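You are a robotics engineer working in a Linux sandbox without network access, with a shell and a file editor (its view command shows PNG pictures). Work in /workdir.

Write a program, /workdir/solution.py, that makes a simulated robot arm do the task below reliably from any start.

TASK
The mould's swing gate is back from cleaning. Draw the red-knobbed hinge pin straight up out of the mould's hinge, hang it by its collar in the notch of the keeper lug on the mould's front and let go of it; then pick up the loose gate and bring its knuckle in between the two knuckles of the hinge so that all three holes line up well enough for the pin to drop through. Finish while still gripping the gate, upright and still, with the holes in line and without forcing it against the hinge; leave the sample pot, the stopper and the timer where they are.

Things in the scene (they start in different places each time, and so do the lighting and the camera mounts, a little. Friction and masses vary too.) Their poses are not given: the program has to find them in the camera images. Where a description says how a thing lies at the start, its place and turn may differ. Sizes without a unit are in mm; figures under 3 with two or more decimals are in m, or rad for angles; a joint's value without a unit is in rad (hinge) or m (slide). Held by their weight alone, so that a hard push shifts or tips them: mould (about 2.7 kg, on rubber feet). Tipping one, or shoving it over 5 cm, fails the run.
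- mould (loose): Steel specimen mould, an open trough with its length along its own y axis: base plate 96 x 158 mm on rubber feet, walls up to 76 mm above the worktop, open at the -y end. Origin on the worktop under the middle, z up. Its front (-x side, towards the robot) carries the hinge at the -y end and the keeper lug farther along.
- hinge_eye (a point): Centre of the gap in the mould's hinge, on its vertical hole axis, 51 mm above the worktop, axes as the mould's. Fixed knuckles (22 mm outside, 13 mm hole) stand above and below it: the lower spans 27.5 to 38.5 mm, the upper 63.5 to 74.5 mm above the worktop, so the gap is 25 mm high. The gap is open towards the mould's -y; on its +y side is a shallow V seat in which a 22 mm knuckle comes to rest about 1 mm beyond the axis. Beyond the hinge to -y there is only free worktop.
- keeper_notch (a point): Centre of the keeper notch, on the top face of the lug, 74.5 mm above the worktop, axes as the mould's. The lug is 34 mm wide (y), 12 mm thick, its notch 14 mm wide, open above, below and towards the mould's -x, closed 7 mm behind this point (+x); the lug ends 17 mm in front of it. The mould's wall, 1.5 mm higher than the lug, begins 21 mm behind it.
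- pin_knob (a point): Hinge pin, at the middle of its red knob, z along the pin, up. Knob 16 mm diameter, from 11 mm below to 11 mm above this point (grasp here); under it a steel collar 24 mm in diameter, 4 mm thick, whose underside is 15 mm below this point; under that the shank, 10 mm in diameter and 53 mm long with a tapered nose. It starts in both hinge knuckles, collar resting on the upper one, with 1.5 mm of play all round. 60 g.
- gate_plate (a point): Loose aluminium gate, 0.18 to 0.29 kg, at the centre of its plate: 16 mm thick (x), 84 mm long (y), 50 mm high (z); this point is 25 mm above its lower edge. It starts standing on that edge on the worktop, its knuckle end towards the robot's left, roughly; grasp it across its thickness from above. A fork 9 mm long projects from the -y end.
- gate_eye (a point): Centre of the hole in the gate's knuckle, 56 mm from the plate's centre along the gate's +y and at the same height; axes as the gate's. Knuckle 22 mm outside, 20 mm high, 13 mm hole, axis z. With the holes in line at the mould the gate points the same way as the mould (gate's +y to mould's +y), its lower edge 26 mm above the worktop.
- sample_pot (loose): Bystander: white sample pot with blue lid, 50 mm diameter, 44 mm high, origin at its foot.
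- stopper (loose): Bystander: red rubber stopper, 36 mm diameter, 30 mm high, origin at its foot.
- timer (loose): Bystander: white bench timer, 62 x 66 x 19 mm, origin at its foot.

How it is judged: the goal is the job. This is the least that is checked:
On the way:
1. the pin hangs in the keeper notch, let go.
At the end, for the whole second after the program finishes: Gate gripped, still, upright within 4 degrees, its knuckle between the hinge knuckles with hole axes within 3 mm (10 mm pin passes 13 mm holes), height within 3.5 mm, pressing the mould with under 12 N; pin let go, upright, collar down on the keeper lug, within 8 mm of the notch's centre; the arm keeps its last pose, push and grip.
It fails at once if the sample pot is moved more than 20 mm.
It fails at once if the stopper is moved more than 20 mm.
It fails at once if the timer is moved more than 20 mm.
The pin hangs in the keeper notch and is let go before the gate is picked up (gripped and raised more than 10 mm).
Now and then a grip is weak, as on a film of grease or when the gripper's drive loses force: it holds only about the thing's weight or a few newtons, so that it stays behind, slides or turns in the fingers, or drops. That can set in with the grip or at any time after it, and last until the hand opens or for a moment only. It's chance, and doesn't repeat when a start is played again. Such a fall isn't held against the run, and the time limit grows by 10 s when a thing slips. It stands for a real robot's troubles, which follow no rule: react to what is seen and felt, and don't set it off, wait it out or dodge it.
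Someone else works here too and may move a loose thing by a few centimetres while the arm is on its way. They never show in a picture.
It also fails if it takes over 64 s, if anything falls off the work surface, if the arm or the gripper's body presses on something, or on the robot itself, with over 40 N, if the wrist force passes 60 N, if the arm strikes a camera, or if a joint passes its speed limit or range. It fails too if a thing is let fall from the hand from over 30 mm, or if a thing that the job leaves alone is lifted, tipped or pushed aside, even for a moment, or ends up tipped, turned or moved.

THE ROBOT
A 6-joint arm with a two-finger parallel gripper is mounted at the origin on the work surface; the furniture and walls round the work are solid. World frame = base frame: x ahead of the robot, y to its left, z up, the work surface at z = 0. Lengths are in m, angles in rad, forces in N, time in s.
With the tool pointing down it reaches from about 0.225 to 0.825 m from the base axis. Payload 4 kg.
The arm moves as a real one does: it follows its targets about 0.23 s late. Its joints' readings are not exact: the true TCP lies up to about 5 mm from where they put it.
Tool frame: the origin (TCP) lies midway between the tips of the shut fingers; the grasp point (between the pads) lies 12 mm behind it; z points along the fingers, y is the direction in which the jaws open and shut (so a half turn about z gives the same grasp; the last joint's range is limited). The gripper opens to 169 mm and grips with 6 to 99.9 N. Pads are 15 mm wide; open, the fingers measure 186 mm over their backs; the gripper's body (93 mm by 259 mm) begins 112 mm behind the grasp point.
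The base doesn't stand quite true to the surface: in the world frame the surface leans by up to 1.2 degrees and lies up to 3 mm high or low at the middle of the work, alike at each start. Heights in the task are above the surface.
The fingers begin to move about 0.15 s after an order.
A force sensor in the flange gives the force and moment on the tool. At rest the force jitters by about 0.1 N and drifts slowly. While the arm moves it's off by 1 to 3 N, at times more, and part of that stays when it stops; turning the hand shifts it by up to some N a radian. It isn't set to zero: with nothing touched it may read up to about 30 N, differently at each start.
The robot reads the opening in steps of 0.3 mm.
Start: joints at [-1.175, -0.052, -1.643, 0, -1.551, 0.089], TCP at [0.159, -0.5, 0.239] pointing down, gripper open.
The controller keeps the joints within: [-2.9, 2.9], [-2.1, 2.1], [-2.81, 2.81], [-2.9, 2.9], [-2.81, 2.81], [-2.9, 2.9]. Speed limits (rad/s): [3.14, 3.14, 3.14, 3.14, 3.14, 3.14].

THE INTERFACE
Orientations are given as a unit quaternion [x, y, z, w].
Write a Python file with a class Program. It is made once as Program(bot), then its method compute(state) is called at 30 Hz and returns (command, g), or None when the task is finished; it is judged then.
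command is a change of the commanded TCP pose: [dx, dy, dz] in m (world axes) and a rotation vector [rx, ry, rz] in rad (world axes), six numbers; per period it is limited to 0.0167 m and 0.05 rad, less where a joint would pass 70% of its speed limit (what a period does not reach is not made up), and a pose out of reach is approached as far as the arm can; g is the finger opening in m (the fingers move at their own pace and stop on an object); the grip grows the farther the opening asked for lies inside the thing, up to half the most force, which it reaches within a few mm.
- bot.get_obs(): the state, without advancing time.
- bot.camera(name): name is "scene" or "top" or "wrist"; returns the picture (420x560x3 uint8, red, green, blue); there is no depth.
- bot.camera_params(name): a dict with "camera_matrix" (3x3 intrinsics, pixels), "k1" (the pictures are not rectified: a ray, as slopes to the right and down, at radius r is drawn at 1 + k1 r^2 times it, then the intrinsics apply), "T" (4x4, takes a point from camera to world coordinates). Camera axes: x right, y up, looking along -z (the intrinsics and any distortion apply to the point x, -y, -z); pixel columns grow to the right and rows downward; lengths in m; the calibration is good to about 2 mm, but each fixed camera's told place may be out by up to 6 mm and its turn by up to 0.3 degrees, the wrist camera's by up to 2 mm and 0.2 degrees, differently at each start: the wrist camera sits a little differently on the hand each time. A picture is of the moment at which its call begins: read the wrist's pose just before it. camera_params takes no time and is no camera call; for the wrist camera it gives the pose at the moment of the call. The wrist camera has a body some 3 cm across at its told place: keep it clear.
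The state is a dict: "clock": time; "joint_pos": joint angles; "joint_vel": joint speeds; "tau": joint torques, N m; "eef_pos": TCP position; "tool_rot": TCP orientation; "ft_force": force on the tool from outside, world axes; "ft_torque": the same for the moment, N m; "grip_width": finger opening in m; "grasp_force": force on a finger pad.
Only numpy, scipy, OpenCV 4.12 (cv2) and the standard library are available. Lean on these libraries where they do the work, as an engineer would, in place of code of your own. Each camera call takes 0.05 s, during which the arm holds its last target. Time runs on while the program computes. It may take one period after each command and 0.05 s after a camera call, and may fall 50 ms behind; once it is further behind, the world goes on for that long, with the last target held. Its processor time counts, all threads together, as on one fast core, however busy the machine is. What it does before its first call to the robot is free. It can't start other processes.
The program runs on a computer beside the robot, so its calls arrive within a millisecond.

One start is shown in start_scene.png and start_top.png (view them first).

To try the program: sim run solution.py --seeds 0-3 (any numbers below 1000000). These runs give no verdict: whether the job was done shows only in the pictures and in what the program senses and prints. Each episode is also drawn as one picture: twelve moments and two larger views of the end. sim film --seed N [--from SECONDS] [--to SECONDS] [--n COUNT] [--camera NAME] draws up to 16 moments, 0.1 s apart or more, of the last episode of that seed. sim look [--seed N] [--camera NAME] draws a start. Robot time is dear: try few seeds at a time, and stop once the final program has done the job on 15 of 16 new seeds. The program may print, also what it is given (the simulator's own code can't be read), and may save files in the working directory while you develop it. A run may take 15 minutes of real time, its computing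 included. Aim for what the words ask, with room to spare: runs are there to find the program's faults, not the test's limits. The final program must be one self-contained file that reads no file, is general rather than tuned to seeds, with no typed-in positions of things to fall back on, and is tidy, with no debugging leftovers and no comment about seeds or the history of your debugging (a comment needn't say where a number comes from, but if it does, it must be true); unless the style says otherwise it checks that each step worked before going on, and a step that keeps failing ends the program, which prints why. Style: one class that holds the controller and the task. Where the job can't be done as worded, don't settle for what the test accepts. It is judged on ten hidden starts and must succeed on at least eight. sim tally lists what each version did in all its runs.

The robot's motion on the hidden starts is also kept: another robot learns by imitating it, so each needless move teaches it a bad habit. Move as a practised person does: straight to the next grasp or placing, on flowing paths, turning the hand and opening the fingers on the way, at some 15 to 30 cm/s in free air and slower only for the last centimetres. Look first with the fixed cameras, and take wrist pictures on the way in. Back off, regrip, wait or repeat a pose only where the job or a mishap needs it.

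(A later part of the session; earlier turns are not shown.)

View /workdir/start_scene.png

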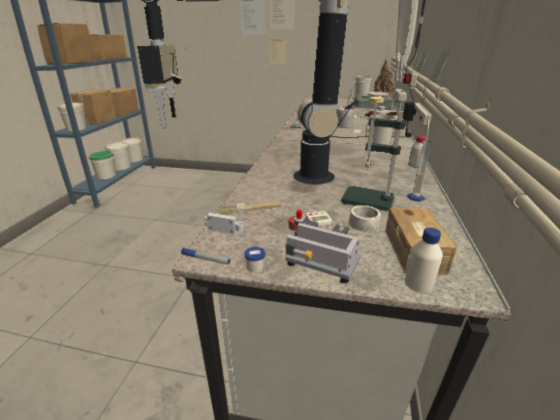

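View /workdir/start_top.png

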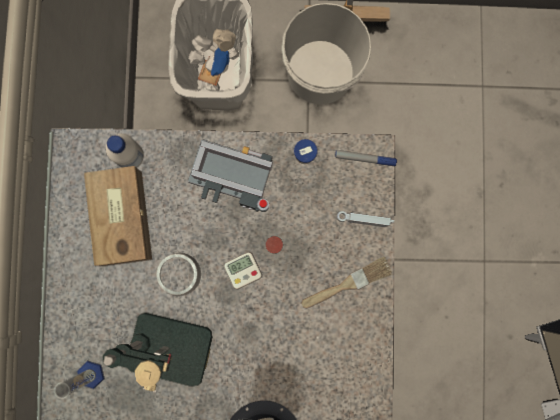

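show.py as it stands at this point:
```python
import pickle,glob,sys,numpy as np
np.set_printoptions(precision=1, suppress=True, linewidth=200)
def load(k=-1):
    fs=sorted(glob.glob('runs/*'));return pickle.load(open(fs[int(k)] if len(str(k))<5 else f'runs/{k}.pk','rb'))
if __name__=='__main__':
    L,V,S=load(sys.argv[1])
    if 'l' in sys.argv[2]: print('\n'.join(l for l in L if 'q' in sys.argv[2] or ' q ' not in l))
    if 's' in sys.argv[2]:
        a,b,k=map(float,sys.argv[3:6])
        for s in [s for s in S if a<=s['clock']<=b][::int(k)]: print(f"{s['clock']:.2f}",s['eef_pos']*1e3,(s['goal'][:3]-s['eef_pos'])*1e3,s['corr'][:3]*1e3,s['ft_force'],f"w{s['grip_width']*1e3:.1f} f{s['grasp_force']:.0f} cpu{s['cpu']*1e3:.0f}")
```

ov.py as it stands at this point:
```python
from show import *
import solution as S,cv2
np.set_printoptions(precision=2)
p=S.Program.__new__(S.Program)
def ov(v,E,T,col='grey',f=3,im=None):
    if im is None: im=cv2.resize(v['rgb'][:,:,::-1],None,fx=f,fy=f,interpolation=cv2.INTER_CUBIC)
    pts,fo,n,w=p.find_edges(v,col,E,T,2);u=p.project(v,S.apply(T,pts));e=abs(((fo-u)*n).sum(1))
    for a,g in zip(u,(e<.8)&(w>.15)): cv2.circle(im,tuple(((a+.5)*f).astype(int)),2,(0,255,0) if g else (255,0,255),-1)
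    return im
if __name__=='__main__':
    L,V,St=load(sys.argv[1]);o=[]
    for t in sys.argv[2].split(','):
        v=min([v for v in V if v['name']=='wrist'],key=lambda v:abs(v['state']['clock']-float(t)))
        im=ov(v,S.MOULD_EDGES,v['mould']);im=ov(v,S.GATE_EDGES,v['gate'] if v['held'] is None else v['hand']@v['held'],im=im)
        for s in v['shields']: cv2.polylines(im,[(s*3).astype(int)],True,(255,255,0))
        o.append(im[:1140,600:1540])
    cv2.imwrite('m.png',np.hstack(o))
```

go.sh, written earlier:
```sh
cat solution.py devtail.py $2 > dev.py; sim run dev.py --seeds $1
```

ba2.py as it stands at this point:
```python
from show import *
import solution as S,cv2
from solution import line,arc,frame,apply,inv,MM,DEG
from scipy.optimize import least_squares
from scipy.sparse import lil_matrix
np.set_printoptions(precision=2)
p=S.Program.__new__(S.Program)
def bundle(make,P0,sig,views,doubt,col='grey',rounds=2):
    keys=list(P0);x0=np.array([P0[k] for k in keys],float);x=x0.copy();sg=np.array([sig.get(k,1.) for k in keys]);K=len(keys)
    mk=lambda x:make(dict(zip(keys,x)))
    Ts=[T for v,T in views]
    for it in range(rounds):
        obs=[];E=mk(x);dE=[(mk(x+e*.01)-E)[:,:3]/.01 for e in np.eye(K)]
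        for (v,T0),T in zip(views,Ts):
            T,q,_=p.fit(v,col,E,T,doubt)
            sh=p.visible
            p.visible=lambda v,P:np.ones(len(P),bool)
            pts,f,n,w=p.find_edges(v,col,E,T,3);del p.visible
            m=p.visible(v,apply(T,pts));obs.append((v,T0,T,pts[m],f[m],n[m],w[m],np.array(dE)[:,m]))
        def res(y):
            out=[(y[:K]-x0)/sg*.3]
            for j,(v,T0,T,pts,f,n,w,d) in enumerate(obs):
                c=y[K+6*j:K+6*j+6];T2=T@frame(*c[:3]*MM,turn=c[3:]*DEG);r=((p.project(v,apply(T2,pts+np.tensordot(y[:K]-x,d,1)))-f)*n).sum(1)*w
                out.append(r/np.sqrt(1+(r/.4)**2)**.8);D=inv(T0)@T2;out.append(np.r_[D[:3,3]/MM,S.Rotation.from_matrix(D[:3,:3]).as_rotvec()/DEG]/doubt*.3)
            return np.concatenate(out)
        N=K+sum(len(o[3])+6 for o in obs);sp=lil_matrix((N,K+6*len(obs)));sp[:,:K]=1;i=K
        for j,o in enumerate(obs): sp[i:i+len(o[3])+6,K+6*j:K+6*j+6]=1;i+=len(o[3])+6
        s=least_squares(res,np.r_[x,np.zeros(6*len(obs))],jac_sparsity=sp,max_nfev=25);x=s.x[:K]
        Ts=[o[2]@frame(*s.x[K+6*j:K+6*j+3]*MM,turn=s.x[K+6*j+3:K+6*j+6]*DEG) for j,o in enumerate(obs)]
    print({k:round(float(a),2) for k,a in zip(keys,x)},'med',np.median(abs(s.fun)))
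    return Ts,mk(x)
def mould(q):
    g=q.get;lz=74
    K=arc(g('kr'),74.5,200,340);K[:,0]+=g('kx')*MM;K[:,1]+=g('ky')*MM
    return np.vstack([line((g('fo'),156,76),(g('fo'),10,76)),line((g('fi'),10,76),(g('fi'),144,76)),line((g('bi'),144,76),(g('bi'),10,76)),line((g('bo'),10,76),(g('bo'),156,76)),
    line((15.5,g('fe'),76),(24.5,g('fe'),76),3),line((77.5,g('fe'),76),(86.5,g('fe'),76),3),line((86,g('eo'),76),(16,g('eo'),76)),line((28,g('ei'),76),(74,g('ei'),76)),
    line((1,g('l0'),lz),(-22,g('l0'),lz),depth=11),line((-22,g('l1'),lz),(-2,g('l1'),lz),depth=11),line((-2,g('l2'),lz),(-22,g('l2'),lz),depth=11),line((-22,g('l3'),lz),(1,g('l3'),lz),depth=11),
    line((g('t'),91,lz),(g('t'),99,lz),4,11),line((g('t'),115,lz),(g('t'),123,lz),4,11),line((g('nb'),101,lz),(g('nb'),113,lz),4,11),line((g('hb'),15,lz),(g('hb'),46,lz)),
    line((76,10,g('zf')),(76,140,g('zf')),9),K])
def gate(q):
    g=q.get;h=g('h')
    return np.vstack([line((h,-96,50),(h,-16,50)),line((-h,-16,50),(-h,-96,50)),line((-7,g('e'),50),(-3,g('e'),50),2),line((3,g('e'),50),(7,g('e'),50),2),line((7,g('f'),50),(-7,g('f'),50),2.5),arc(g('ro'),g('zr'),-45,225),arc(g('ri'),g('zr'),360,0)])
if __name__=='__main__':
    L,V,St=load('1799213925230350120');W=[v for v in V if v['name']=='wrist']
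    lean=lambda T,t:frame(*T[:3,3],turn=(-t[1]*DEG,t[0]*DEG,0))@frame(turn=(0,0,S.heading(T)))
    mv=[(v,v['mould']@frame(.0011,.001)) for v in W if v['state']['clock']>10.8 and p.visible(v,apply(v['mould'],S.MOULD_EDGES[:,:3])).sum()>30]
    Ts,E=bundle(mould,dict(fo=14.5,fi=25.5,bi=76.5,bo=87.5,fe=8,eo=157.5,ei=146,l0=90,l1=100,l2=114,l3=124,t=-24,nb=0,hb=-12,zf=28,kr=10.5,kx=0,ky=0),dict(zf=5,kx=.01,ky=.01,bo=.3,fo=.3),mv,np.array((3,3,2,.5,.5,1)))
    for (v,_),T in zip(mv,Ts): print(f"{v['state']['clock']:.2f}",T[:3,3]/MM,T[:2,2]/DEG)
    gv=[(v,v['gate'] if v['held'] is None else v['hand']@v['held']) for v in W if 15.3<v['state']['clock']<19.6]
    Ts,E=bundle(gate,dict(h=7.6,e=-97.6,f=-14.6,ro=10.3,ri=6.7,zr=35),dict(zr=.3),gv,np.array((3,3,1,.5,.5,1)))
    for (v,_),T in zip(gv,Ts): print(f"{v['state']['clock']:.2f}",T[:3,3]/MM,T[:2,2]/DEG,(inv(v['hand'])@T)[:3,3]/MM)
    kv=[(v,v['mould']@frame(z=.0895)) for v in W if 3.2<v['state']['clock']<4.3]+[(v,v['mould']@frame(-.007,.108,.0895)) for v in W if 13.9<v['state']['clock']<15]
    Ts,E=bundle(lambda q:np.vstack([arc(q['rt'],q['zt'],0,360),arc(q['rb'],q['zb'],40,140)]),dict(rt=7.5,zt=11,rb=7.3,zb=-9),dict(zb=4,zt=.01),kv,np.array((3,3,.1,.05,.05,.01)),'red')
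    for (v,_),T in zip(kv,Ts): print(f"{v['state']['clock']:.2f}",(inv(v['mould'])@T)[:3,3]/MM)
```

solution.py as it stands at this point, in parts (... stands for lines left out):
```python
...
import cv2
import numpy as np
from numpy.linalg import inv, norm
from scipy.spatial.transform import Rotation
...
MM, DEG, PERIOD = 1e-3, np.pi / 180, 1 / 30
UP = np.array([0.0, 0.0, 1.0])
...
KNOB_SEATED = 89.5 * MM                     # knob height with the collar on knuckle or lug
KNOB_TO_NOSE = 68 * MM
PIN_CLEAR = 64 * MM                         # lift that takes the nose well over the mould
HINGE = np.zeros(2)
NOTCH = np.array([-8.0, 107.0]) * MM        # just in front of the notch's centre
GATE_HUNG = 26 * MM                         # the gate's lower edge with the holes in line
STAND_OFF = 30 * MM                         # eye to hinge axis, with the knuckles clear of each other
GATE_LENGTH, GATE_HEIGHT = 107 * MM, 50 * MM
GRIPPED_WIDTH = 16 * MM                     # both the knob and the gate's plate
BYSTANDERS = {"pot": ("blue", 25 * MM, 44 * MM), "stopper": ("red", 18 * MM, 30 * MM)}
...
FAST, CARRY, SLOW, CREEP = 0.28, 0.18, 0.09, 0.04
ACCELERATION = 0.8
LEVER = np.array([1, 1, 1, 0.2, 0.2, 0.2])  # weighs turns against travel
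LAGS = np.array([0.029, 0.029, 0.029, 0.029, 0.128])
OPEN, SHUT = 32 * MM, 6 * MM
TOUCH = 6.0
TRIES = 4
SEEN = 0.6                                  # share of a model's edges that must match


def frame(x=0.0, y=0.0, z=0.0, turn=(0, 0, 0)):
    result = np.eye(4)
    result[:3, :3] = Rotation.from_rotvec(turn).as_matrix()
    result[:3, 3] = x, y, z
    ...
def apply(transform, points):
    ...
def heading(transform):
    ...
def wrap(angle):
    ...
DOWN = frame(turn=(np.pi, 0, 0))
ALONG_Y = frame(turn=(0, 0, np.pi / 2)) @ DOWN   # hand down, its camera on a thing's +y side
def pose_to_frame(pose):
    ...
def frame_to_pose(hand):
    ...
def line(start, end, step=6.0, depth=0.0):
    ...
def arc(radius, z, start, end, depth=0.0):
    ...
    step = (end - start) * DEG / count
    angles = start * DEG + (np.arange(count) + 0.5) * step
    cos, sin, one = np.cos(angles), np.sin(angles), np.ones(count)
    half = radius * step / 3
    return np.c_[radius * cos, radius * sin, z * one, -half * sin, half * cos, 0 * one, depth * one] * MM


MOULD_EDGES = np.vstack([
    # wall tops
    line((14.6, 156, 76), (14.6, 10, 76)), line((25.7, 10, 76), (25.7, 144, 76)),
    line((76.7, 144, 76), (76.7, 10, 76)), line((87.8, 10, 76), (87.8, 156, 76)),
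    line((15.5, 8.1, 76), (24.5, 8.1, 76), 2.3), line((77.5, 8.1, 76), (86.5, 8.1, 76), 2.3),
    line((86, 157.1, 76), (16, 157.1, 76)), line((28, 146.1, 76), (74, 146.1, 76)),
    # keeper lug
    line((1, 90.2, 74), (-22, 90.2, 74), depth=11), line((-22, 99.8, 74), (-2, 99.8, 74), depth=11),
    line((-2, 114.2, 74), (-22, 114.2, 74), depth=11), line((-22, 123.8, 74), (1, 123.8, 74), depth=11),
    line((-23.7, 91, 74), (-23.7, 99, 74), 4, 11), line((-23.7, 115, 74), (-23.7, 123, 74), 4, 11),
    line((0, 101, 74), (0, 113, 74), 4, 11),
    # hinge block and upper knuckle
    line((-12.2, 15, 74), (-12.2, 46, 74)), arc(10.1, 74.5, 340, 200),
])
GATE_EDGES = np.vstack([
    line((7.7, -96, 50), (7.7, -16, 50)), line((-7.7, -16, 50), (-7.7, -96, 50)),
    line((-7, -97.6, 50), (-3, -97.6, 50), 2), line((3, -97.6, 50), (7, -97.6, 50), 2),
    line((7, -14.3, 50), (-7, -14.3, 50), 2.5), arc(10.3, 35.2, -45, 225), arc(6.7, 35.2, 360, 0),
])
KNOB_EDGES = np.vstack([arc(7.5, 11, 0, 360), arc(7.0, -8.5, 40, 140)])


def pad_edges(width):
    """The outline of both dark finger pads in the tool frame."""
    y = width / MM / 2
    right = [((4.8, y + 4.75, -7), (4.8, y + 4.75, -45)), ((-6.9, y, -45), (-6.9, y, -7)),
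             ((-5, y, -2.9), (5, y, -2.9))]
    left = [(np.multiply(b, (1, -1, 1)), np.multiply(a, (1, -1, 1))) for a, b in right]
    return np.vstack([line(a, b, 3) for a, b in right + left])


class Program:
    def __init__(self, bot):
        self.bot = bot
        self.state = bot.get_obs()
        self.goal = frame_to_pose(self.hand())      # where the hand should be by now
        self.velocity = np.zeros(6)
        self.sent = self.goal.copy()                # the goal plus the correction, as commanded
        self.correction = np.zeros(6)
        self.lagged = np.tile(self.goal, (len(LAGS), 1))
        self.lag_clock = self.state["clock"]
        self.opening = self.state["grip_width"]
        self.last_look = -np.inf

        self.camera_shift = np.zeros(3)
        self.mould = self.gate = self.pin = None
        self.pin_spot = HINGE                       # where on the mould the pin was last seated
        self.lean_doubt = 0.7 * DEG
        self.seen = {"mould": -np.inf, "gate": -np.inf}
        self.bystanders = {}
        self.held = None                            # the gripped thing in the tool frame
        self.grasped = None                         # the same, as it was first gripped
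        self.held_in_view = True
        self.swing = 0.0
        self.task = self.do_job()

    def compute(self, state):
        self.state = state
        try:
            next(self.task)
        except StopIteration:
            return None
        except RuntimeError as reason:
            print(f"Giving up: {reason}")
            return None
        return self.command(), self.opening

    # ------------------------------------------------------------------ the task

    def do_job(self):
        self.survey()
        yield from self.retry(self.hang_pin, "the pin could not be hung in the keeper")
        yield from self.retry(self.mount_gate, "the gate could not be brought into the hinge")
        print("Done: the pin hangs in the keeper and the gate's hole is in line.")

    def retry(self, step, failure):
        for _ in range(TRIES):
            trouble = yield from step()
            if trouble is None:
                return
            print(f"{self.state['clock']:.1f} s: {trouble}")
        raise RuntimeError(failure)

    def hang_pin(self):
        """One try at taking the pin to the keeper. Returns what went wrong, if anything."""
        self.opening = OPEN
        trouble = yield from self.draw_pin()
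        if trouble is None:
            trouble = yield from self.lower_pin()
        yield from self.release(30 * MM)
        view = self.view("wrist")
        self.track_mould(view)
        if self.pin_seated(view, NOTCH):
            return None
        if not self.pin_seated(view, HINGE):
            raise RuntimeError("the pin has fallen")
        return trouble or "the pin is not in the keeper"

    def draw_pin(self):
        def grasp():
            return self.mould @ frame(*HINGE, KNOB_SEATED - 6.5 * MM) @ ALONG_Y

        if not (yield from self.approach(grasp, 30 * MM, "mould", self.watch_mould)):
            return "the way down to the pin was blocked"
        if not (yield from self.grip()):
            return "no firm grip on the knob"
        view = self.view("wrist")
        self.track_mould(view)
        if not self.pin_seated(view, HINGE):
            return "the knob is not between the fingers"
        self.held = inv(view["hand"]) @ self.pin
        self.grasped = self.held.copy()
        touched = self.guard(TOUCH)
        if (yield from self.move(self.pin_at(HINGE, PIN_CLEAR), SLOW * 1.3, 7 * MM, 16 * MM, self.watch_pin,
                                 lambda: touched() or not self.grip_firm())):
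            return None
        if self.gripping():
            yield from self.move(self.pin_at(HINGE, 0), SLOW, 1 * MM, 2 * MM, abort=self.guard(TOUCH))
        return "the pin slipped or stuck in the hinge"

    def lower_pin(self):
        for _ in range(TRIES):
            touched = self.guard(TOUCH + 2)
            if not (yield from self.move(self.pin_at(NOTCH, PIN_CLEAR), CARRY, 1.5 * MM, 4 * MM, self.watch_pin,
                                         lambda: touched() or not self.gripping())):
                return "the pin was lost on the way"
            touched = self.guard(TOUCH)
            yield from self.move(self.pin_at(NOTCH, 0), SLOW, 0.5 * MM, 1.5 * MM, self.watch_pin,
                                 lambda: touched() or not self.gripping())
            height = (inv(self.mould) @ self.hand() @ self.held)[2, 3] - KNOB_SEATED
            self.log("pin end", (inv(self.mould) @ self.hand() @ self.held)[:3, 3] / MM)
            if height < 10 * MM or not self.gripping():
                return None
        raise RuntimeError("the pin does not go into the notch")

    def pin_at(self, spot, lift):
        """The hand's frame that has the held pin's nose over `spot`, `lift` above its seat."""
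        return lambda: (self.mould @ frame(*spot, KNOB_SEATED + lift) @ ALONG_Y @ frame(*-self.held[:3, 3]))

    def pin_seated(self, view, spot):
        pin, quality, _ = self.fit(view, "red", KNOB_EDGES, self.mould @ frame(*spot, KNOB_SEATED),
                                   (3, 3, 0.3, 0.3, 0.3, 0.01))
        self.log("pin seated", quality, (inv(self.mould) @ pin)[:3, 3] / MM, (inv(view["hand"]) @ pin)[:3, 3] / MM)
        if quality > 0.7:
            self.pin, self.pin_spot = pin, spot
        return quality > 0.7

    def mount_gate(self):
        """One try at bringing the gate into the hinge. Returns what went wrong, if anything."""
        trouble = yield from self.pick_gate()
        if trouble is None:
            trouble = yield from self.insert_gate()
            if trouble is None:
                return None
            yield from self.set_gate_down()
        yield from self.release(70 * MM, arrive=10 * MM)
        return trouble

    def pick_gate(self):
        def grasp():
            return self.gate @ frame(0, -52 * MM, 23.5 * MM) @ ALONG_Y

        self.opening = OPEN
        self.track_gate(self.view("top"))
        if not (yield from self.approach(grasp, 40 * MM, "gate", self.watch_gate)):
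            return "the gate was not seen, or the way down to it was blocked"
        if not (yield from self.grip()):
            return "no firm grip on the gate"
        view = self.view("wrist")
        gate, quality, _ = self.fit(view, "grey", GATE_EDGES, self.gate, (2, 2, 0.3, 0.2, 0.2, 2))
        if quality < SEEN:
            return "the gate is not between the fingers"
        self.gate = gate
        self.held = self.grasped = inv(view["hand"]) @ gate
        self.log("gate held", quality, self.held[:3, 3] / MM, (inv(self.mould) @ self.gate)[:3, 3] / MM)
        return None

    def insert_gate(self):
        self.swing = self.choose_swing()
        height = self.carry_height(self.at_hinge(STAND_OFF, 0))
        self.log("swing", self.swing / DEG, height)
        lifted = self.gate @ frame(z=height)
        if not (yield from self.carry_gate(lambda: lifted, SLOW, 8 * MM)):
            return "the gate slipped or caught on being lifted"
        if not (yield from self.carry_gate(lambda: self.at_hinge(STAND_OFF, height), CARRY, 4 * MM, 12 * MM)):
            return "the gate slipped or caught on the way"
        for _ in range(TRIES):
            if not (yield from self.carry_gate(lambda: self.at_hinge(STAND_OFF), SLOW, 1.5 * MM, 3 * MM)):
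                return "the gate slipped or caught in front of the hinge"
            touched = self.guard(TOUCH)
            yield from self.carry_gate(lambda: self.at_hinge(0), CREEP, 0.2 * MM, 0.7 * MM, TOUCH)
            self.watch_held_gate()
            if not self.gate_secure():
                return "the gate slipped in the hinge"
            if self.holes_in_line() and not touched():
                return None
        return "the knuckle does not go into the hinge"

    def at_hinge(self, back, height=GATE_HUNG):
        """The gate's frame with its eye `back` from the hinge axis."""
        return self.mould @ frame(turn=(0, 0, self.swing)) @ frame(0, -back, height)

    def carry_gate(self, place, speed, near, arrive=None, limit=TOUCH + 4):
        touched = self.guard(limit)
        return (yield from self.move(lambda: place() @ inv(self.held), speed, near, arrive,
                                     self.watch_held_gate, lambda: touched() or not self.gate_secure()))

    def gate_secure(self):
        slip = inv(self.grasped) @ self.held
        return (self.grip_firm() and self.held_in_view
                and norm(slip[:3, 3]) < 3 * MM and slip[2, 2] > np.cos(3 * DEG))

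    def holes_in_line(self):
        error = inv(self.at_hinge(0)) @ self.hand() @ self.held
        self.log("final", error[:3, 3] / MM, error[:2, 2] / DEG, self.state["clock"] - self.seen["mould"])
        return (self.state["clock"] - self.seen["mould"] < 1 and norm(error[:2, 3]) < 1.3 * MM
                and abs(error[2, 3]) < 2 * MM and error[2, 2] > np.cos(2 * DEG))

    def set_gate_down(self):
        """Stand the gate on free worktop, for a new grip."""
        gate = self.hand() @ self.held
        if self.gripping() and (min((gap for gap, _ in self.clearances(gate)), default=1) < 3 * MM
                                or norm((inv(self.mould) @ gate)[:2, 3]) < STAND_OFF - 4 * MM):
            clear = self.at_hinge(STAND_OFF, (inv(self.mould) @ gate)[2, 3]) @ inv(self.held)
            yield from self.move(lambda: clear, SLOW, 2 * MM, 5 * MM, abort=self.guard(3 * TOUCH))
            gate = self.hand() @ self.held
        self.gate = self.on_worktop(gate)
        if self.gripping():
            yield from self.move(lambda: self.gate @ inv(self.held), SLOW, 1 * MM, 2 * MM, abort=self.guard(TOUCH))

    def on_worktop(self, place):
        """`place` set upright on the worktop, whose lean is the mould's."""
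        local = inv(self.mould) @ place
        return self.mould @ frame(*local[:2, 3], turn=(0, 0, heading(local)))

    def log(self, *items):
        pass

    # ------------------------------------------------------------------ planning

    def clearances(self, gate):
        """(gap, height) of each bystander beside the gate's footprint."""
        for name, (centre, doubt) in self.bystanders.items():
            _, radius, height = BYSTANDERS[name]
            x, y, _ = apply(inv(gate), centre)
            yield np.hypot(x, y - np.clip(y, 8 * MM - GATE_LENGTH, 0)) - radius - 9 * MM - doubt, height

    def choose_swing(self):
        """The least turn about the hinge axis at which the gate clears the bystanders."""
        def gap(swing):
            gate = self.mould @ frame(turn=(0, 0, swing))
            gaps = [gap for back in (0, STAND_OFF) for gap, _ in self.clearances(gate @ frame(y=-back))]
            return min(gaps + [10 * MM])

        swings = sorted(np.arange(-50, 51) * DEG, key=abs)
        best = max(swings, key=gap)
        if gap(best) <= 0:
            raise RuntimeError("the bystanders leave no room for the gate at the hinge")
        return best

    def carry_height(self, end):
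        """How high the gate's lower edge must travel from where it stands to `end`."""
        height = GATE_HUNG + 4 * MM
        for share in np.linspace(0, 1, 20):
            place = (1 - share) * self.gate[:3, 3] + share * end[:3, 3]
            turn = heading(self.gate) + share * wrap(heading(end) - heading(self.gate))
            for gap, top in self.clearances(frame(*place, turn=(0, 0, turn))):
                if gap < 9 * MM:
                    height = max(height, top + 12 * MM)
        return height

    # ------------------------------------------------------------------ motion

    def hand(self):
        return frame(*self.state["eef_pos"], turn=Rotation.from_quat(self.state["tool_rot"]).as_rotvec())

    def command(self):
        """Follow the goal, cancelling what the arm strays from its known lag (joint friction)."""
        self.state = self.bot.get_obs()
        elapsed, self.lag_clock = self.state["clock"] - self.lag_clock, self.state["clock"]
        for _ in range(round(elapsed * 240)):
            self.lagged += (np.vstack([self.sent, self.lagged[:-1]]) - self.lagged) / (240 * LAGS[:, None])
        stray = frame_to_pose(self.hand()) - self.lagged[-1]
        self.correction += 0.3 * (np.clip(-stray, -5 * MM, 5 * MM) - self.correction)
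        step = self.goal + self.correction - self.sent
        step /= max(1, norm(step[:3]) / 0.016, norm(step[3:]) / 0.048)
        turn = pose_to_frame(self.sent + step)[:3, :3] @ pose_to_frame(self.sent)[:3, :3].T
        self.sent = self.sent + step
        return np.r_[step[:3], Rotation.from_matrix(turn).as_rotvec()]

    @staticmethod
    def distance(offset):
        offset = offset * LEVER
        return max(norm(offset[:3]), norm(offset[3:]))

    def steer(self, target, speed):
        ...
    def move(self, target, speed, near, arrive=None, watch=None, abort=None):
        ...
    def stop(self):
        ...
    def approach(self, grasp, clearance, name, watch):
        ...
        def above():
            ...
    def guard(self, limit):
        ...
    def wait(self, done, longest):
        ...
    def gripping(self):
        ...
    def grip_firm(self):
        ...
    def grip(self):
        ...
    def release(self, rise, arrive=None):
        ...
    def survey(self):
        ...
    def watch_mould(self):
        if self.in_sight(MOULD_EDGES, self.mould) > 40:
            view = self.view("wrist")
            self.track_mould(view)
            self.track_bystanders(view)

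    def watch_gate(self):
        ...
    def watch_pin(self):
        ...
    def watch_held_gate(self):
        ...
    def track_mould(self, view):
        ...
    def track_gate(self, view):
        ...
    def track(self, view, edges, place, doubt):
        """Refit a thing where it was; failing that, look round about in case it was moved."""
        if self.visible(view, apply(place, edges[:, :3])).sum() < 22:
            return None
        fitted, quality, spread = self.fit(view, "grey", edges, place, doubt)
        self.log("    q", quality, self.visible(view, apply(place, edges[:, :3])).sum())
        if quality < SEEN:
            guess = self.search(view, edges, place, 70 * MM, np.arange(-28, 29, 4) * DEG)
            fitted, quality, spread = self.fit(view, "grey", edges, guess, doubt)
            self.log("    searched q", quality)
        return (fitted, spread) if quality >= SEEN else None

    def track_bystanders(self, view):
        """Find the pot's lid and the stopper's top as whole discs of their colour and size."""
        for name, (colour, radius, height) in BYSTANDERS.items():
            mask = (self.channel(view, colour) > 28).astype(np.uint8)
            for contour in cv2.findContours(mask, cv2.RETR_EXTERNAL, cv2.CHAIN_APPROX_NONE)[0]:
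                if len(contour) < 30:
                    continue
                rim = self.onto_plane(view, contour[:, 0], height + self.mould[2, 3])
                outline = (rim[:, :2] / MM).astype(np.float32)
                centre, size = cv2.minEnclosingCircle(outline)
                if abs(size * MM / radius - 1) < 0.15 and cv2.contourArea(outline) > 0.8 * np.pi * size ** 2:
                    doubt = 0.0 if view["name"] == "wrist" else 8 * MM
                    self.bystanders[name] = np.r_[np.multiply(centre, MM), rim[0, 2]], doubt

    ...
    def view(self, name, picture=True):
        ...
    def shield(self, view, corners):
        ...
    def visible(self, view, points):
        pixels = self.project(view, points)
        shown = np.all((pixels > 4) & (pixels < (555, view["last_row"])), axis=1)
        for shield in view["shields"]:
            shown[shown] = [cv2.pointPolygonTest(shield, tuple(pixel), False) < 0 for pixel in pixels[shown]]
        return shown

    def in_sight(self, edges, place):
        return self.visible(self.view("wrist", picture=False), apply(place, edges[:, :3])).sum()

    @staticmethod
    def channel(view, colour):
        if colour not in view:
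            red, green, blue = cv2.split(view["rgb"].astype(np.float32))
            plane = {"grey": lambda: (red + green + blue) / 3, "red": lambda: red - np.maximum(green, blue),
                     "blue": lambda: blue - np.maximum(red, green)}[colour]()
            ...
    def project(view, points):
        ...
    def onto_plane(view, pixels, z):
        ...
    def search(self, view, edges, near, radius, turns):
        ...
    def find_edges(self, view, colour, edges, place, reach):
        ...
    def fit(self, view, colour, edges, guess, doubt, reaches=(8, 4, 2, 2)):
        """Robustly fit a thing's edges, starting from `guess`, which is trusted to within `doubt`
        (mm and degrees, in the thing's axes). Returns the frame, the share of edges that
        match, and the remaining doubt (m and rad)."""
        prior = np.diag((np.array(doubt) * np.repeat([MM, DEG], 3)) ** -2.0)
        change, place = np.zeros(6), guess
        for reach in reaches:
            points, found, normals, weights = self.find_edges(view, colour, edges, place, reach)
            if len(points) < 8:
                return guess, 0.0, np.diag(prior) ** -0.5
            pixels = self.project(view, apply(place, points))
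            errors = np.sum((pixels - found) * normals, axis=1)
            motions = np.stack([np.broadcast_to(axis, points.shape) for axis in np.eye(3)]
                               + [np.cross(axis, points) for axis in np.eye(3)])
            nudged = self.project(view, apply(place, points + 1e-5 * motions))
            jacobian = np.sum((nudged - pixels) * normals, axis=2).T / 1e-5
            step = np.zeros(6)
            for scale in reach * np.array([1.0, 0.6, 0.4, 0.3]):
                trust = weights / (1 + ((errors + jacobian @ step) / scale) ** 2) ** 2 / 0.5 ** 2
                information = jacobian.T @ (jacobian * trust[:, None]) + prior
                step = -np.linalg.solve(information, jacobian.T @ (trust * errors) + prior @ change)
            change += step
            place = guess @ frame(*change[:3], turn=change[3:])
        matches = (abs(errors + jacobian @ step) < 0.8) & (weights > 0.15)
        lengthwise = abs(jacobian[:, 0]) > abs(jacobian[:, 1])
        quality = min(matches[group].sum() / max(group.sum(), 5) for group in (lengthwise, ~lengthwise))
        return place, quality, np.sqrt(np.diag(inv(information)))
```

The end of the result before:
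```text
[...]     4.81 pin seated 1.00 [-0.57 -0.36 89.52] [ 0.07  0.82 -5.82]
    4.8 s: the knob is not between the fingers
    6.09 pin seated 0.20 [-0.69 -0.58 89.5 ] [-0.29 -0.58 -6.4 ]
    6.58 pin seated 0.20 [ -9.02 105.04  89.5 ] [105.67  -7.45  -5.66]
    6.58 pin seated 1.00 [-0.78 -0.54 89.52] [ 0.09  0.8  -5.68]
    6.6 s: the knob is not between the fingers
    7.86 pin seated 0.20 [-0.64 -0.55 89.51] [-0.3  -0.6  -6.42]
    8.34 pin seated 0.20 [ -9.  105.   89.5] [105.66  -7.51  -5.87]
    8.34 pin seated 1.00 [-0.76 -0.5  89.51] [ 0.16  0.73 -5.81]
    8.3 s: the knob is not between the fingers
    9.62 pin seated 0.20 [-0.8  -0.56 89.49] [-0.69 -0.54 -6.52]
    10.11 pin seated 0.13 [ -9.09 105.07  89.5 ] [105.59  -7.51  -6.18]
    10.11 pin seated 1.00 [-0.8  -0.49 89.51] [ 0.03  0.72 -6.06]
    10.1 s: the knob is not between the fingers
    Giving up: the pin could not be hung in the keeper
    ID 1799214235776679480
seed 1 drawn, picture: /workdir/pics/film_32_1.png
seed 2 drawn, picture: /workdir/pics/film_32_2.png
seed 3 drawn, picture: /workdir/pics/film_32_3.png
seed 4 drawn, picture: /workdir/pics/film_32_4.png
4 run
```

```bash
cd /workdir; cat > ed.py <<'E'
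s=open('solution.py').read()
def rep(a,b):
    global s
    assert s.count(a)>=1,a
    s=s.replace(a,b)
def between(a,b,new):
    global s
    i=s.index(a);j=s.index(b,i);s=s[:i]+new+s[j:]
def save(): open('solution.py','w').write(s)
E
python3 - <<'E'
from ed import *
rep('''        quality = min(matches[group].sum() / max(group.sum(), 5) for group in (lengthwise, ~lengthwise))
''','''        quality = min(matches[group].mean() for group in (lengthwise, ~lengthwise) if group.sum() >= 4)
''')
between('''        if self.visible(view, apply(place, edges[:, :3])).sum() < 22''','    def track_bystanders','''        if not self.shows(view, edges, place):
            return None
        fitted, quality, spread = self.fit(view, "grey", edges, place, doubt)
        self.log("    q", quality)
        if quality < SEEN:
            guess = self.search(view, edges, place, 70 * MM, np.arange(-28, 29, 4) * DEG)
            fitted, quality, spread = self.fit(view, "grey", edges, guess, doubt)
            self.log("    searched q", quality)
        return (fitted, spread) if quality >= SEEN and self.shows(view, edges, fitted) else None

''')
between('    def in_sight(','    @staticmethod','''    def shows(self, view, edges, place):
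        """Whether the view takes in enough edges, running both ways, to fix a thing's place."""
        shown = edges[self.visible(view, apply(place, edges[:, :3]))]
        across = np.sum(abs(shown[:, 3]) > abs(shown[:, 4]))
        return across >= 6 and len(shown) - across >= 14

''')
rep('if self.in_sight(MOULD_EDGES, self.mould) > 40:','if self.shows(self.view("wrist", picture=False), MOULD_EDGES, self.mould):')
rep('''    return np.vstack([line(a, b, 3) for a, b in right + left])''','''    return np.vstack([line(np.add(a, (0, 0.5, 0)), np.add(b, (0, 0.5, 0)), 3) for a, b in right + left])''')
rep('SEEN = 0.6 ','SEEN = 0.65')
save()
E
cat > rp.py <<'E'
from show import *
import solution as S
from solution import inv
np.set_printoptions(precision=2)
class B:
    def get_obs(s): return s.o
def mk(V):
    b=B();b.o=V[0]['state'];p=S.Program(b);p.log=lambda *a:print('   ',*[f'{x:.2f}' if isinstance(x,float) else x for x in a]);return p
for k in (-1,-2,-3,-4):
    L,V,St=load(k);p=mk(V);v=[v for v in V if v['name']=='wrist' and v['state']['grasp_force']>20][0];p.mould=v['mould'];p.pin_seated(v,S.HINGE)
L,V,St=load('1799213925230350120');p=mk(V);p.mould=None;p.lean_doubt=.2*S.DEG
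for v in V:
    if v['name']!='wrist' or v['state']['clock']<9.5: continue
    v['shields']=list(v['shields']);print(round(v['state']['clock'],2));p.state=v['state']
    if p.mould is None:p.mould=v['mould'];p.gate=v['gate']
    p.view=lambda n:v
    t=v['state']['clock']
    if t>13.8:p.pin_spot=S.NOTCH
    if v['held'] is None: p.held=None;p.watch_gate() if t>13.9 else p.track_mould(v)
    else:
        if p.held is None: p.held=p.grasped=v['held']
        p.watch_pin() if t<14 else p.watch_held_gate()
E
python3 rp.py | tr '\n' '|' | sed 's/|\([0-9]\)/\n\1/g' | tr -s ' '
```

```text
 pin seated 1.00 [-0.6 -0.67 89.51] [-0.91 -0.54 -6.05]| pin seated 1.00 [-0.8 -0.49 89.48] [-0.81 -0.64 -6.06]| pin seated 1.00 [-0.55 -1.08 89.49] [-1.58 -0.49 -5.88]| pin seated 1.00 [-0.62 -0.74 89.44] [-1.31 -0.62 -5.96]
9.67| q 0.91| mould [424.93 2.25 0.66] [-0.95 0.92] -16.80 0.15
9.72| q 0.93| mould [424.8 2.25 0.84] [-0.87 0.95] -16.81 0.13| pin in hand 1.00 [ 0.36 -0.36 -6.14]
9.93| q 0.95| mould [424.72 2.24 0.98] [-0.81 0.98] -16.81 0.11| pin in hand 1.00 [ 0.38 -0.34 -6.16]
10.18| q 0.95| mould [424.67 2.19 1.04] [-0.78 0.99] -16.83 0.10| pin in hand 1.00 [ 0.39 -0.35 -6.17]
10.43| q 0.97| mould [424.63 2.11 1.37] [-0.74 0.99] -16.83 0.10| pin in hand 1.00 [ 0.41 -0.35 -6.12]
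10.68| q 0.97| mould [424.66 2.1 1.36] [-0.71 0.98] -16.82 0.09| pin in hand 1.00 [ 0.42 -0.33 -6.21]
10.93| q 0.99| mould [424.71 2.07 1.11] [-0.71 0.97] -16.84 0.09| pin in hand 1.00 [ 0.42 -0.34 -6.31]
11.18| q 0.97| mould [424.7 1.94 0.72] [-0.74 0.96] -16.88 0.09| pin in hand 1.00 [ 0.44 -0.35 -6.32]
11.43| q 1.00| mould [424.7 2.29 0.97] [-0.75 0.96] -16.89 0.09| pin in hand 1.00 [ 0.48 -0.34 -6.48]
11.68| q 0.92| mould [424.74 2.37 1.03] [-0.76 0.94] -16.85 0.08| pin in hand 1.00 [ 0.53 -0.33 -6.58]
11.93| q 0.92| mould [424.85 2.48 0.82] [-0.77 0.92] -16.82 0.08| pin in hand 1.00 [ 0.57 -0.37 -6.82]
12.18| q 0.89| mould [424.86 2.48 0.71] [-0.78 0.88] -16.82 0.08| pin in hand 1.00 [ 0.63 -0.38 -7.03]
12.43| q 0.89| mould [424.81 2.52 0.73] [-0.79 0.87] -16.84 0.07| pin in hand 1.00 [ 0.66 -0.42 -7.06]
12.68| q 0.88| mould [424.68 2.61 1.09] [-0.79 0.86] -16.84 0.07| pin in hand 1.00 [ 0.66 -0.36 -6.92]
12.93| q 0.84| mould [424.75 2.58 0.95] [-0.79 0.86] -16.81 0.07| pin in hand 1.00 [ 0.65 -0.39 -6.8 ]
13.18| q 0.84| mould [424.69 2.61 1.08] [-0.78 0.85] -16.79 0.07| pin in hand 1.00 [ 0.64 -0.34 -6.79]
13.43| q 0.77| mould [424.72 2.52 1.02] [-0.77 0.85] -16.77 0.07| pin in hand 1.00 [ 0.64 -0.33 -6.7 ]
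13.92| q 0.96| mould [424.64 2.58 0.98] [-0.78 0.85] -16.82 0.07
14.02| q 0.89| mould [424.74 2.56 0.94] [-0.78 0.84] -16.79 0.07
14.23| q 0.93| mould [424.65 2.68 1.22] [-0.77 0.84] -16.81 0.07
14.48| q 0.94| mould [424.81 2.53 0.69] [-0.78 0.82] -16.80 0.07
14.73| q 0.76| mould [424.79 2.01 0.4 ] [-0.8 0.81] -16.78 0.06
14.98| q 0.72| mould [424.82 2.02 0.8 ] [-0.8 0.81] -16.72 0.06
15.23| q 1.00| gate [461.63 -89.07 2.13] -30.34 -0.47| q 0.50| searched q 0.50
15.48| q 0.98| gate [461.5 -89.81 0.59] -30.30 -2.01| q 0.64| searched q 0.64
15.73| q 1.00| gate [461.4 -89.93 0.4 ] -30.32 -2.21
15.98| q 1.00| gate [461.33 -89.97 0.22] -30.28 -2.38
16.23| q 1.00| gate [461.28 -89.97 0.28] -30.29 -2.32
16.48| q 1.00| gate [461.25 -89.92 0.37] -30.30 -2.23
16.73| q 0.96| gate [461.24 -89.89 0.38] -30.30 -2.22
17.08| q 0.96| gate [461.04 -89.76 0.66] -30.38 -1.94
17.13| gate in hand 1.00 [-0. -0.01 0.02] [ 0.07 -0.01 -0.05]
17.35| gate in hand 1.00 [-0.06 0.01 -0.02] [ 0.06 -0.02 -0.05]
17.6| gate in hand 1.00 [ 0.02 -0.09 -0.16] [ 0.03 -0.02 -0.03]
17.85| gate in hand 1.00 [-0.02 -0.05 -0.02] [ 0.01 -0.04 -0.03]
18.1| gate in hand 1.00 [-0.01 -0.08 -0.15] [-0.04 -0.04 -0.01]
18.35| gate in hand 1.00 [ 0.04 -0.19 -0.32] [-0.21 -0.05 -0.02]
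18.6| q 0.71| mould [424.41 -0.51 0.33] [-0.8 0.81] -15.85 0.06| gate in hand 0.96 [ 0.05 -0.2 -0.3 ] [-0.23 -0.05 -0. ]
18.85| q 0.71| mould [424.48 -0.15 0.67] [-0.81 0.8 ] -16.06 0.06| gate in hand 0.96 [ 0.1 -0.31 -0.48] [-0.36 -0.06 -0.02]
19.1| q 0.64| searched q 0.09| gate in hand 0.96 [ 0.07 -0.23 -0.3 ] [-0.2 -0.07 -0.01]
19.35| q 0.64| searched q 0.10| gate in hand 0.96 [ 0.1 -0.28 -0.4 ] [-0.31 -0.08 -0. ]
19.6| q 0.64| searched q 0.64| gate in hand 0.96 [ 0.04 -0.14 -0.11] [-0.06 -0.1 0.02]
19.85| q 0.64| searched q 0.64| gate in hand 0.97 [ 0.12 -0.16 -0.26] [-0.16 -0.1 0.02]
20.1| q 0.64| searched q 0.64| gate in hand 0.93 [ 0.11 -0.12 -0.2 ] [-0.17 -0.11 -0.03]
20.35| q 0.57| searched q 0.57| gate in hand 0.90 [ 0.05 -0.11 -0.17] [-0.23 -0.12 0.04]
20.6| q 0.57| searched q 0.57| gate in hand 0.90 [ 0. -0.14 -0.15] [-0.15 -0.12 0.07]
20.75| q 0.57| searched q 0.57| gate in hand 1.00 [ 0.01 -0.11 -0.13] [-0.07 -0.12 0.09]|
```

```bash
cd /workdir; python3 - <<'E'
from ba2 import *
import ba2
L,V,St=load('1799213925230350120');W=[v for v in V if v['name']=='wrist']
def mould(q):
    E=ba2.mould(q);n=len(arc(q['kr'],74.5,200,340));K=arc(10.5,74.5,340,200);K[:,:2]*=q['kr']/10.5;K[:,0]+=q['kx']*MM;K[:,1]+=q['ky']*MM
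    return np.vstack([E[:-n],K])
mv=[(v,v['mould']@frame(.0009,.0009)) for v in W if v['state']['clock']>10.8 and p.visible(v,apply(v['mould'],S.MOULD_EDGES[:,:3])).sum()>30]
Ts,E=bundle(mould,{'fo': 14.64, 'fi': 25.71, 'bi': 76.65, 'bo': 87.87, 'fe': 8.07, 'eo': 157.14, 'ei': 146.1, 'l0': 90.17, 'l1': 99.75, 'l2': 114.26, 'l3': 123.76, 't': -23.72, 'nb': 0.06, 'hb': -12.34, 'zf': 31.04, 'kr': 10.6, 'kx': 0, 'ky': 0.0},dict(zf=5,fe=.01,fo=.01),mv,np.array((3,3,2,.3,.3,1)))
from ov import ov
o=[]
for (v,_),T in zip(mv,Ts):
    if round(v['state']['clock'],2) in (14.98,15.23,19.35,20.75):
        im=ov(v,E,T,f=4);c=p.project(v,apply(T,[.03,.02,.075]))*4;x,y=int(np.clip(c[0]-470,0,1300)),int(max(c[1]-300,0));o.append(im[y:y+600,x:x+940])
cv2.imwrite('m.png',np.vstack([np.hstack(o[:2]),np.hstack(o[2:])]))
E
```

View /workdir/m.png

```text
{'fo': 14.64, 'fi': 25.72, 'bi': 76.67, 'bo': 87.91, 'fe': 8.07, 'eo': 157.2, 'ei': 146.17, 'l0': 90.19, 'l1': 99.75, 'l2': 114.28, 'l3': 123.79, 't': -23.76, 'nb': 0.01, 'hb': -12.3, 'zf': 30.98, 'kr': 11.02, 'kx': 0.3, 'ky': -0.17} med 0.09112480848425555
```

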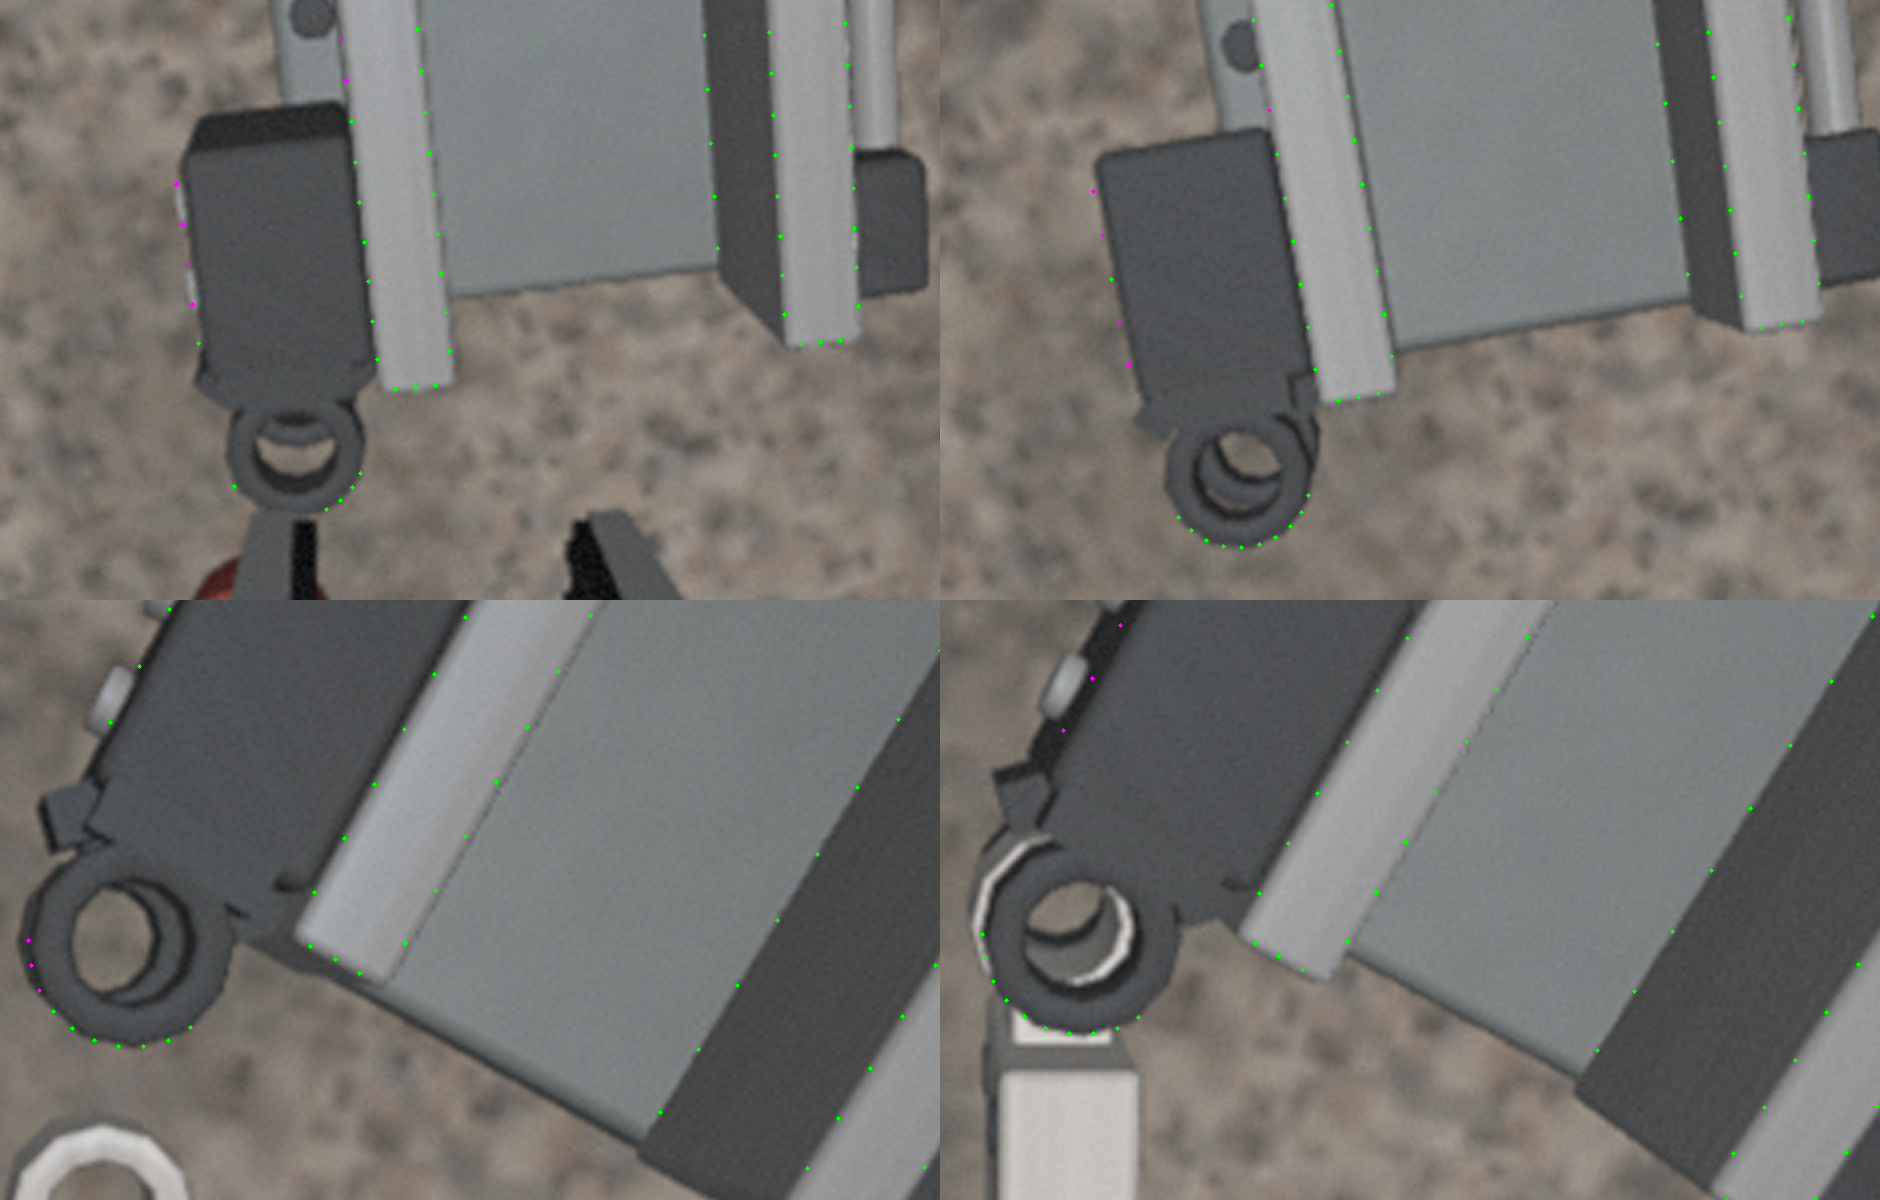

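```bash
cd /workdir; python3 - <<'E'
from ed import *
between('MOULD_EDGES = ','GATE_EDGES = ','''MOULD_EDGES = np.vstack([
    # wall tops, and the floor at the foot of the back wall
    line((14.5, 156, 76), (14.5, 10, 76)), line((25.5, 10, 76), (25.5, 144, 76)),
    line((76.5, 144, 76), (76.5, 10, 76)), line((87.7, 10, 76), (87.7, 156, 76)),
    line((15.5, 8.2, 76), (24.5, 8.2, 76), 2.3), line((77.5, 8.2, 76), (86.5, 8.2, 76), 2.3),
    line((86, 157.3, 76), (16, 157.3, 76)), line((28, 146.3, 76), (74, 146.3, 76)),
    line((75.8, 10, 31), (75.8, 140, 31), 8),
    # keeper lug
    line((1, 90.3, 74), (-22, 90.3, 74), depth=11), line((-22, 99.9, 74), (-2, 99.9, 74), depth=11),
    line((-2, 114.3, 74), (-22, 114.3, 74), depth=11), line((-22, 123.9, 74), (1, 123.9, 74), depth=11),
    line((-24, 91, 74), (-24, 99, 74), 4, 11), line((-24, 115, 74), (-24, 123, 74), 4, 11),
    line((-0.2, 101, 74), (-0.2, 113, 74), 4, 11),
    # upper knuckle
    arc(11, 74.5, 330, 210, depth=11),
])
''')
save()
E
python3 rp.py | tr '\n' '|' | sed 's/|\([0-9]\)/\n\1/g' | tr -s ' ' | cut -c1-150 | awk 'NR%2'; bash go.sh 1-2
```

```text
 pin seated 1.00 [-0.6 -0.67 89.51] [-0.91 -0.54 -6.05]| pin seated 1.00 [-0.8 -0.49 89.48] [-0.81 -0.64 -6.06]| pin seated 1.00 [-0.55 -1.08 89.49] [
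9.72| q 0.96| mould [425.06 2.04 0.69] [-0.98 1.01] -16.83 0.12| pin in hand 1.00 [ 0.36 -0.36 -6.14]
10.18| q 0.91| mould [424.98 1.96 0.87] [-0.96 1.09] -16.88 0.10| pin in hand 1.00 [ 0.39 -0.35 -6.17]
10.68| q 0.98| mould [425.1 1.83 0.99] [-0.94 1.09] -16.86 0.09| pin in hand 1.00 [ 0.42 -0.33 -6.21]
11.18| q 0.95| mould [425.25 1.54 0.19] [-0.99 1.09] -16.86 0.08| pin in hand 1.00 [ 0.44 -0.35 -6.32]
11.68| q 0.92| mould [425.16 1.94 0.65] [-0.98 1.06] -16.85 0.08| pin in hand 1.00 [ 0.53 -0.33 -6.58]
12.18| q 0.89| mould [425.23 2.07 0.39] [-0.98 1. ] -16.84 0.07| pin in hand 1.00 [ 0.63 -0.38 -7.03]
12.68| q 0.94| mould [425.02 2.2 0.77] [-0.97 0.98] -16.86 0.07| pin in hand 1.00 [ 0.66 -0.36 -6.92]
13.18| q 0.84| mould [424.92 2.24 0.87] [-0.94 0.96] -16.84 0.07| pin in hand 1.00 [ 0.64 -0.34 -6.79]
13.92| q 0.96| mould [424.93 2.19 0.75] [-0.92 0.94] -16.83 0.07
14.23| q 0.93| mould [424.95 2.29 0.97] [-0.91 0.93] -16.81 0.06
14.73| q 0.79| mould [425.18 1.67 0.08] [-0.99 0.92] -16.79 0.06
15.23| q 1.00| gate [461.76 -89.17 2.06] -30.29 -0.56| q 0.88| mould [425.25 1.09 -0.02] [-1.01 0.92] -16.62 0.06
15.73| q 1.00| gate [461.54 -90.06 0.12] -30.27 -1.59
16.23| q 1.00| gate [461.41 -90.05 0.3 ] -30.25 -1.40
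16.73| q 0.96| gate [461.38 -89.97 0.36] -30.25 -1.34
17.13| gate in hand 1.00 [-0. -0.01 0.02] [ 0.07 -0.01 -0.05]
17.6| gate in hand 1.00 [ 0.02 -0.09 -0.16] [ 0.03 -0.02 -0.03]
18.1| gate in hand 1.00 [-0.01 -0.08 -0.15] [-0.04 -0.04 -0.01]
18.6| q 0.92| mould [424.91 0.44 -0.28] [-1.03 0.92] -16.70 0.06| gate in hand 0.96 [ 0.05 -0.2 -0.3 ] [-0.23 -0.05 -0. ]
19.1| q 0.93| mould [425.04 0.55 -0.16] [-1.04 0.92] -16.69 0.06| gate in hand 0.96 [ 0.07 -0.23 -0.3 ] [-0.2 -0.07 -0.01]
19.6| q 0.95| mould [425.03 0.54 -0.1 ] [-1.05 0.92] -16.66 0.06| gate in hand 0.96 [ 0.04 -0.14 -0.11] [-0.06 -0.1 0.02]
20.1| q 0.93| mould [425.24 0.92 -0.26] [-1.04 0.91] -16.67 0.06| gate in hand 1.00 [ 0.1 -0.08 -0.14] [-0.1 -0.11 -0.02]
20.6| q 0.98| mould [425.33 1.11 -0.31] [-1.01 0.89] -16.70 0.05| gate in hand 0.90 [ 0. -0.07 -0.04] [-0.11 -0.12 0.07]
seed 1: ran (16.14 s, 0.47 s of it while the program computed)
  peaks (forces smoothed over 0.04 s; joint_speed as a share of its limit): {'wrist_N': 6.66, 'joint_speed': 0.27}
  printed:
    0.00 mould 0.86 [507.85  29.79  -0.  ] 15.38
    0.00 gate 1.00 [491.73 -61.76  -0.  ] 13.66
    0.53 camera 1.00 [ 0.41  1.52 -0.08]
    4.58 pin seated 1.00 [ 0.38 -1.01 89.52] [-1.16  0.03 -5.98]
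    8.26 pin end [ -7.43 107.32  90.9 ]
    8.69 pin seated 1.00 [ -7.29 106.72  89.57] [-0.92  1.14 -5.29]
    11.89 gate held 0.84 [52.   -0.06 24.14] [-41.26 -84.11  -1.21]
    11.89 swing -16.00 0.03
    14.69 final [-0.01 -0.14  0.65] [-0.04  0.04] 0.00
    Done: the pin hangs in the keeper and the gate's hole is in line.
    ID 1799214370304630518
seed 2: ran (15.94 s, 0.81 s of it while the program computed)
  peaks (forces smoothed over 0.04 s; joint_speed as a share of its limit): {'wrist_N': 5.46, 'joint_speed': 0.23}; upsets: ['gate was moved 19 mm at 2.9 s']
  printed:
    0.00 mould 0.86 [458.03  30.61   0.  ] -14.17
    0.00 gate 0.96 [450.9  -23.06  -0.  ] -7.90
    0.86 camera 1.00 [ 1.2  -0.19 -0.59]
    4.89 pin seated 1.00 [ 0.32 -1.31 89.5 ] [-1.9   0.03 -5.9 ]
    8.39 pin end [ -8.05 107.28  90.71]
    8.88 pin seated 1.00 [ -7.73 106.79  89.55] [-0.87  0.48 -6.43]
    11.86 gate held 1.00 [52.32  0.09 24.18] [ 23.4  -57.74  -1.35]
    11.86 swing 0.00 0.03
    14.49 final [-0.19 -0.84 -0.3 ] [0.01 0.07] 0.00
    Done: the pin hangs in the keeper and the gate's hole is in line.
    ID 1799214370351044022
seed 1 drawn, picture: /workdir/pics/film_34_1.png
seed 2 drawn, picture: /workdir/pics/film_34_2.png
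2 run
```

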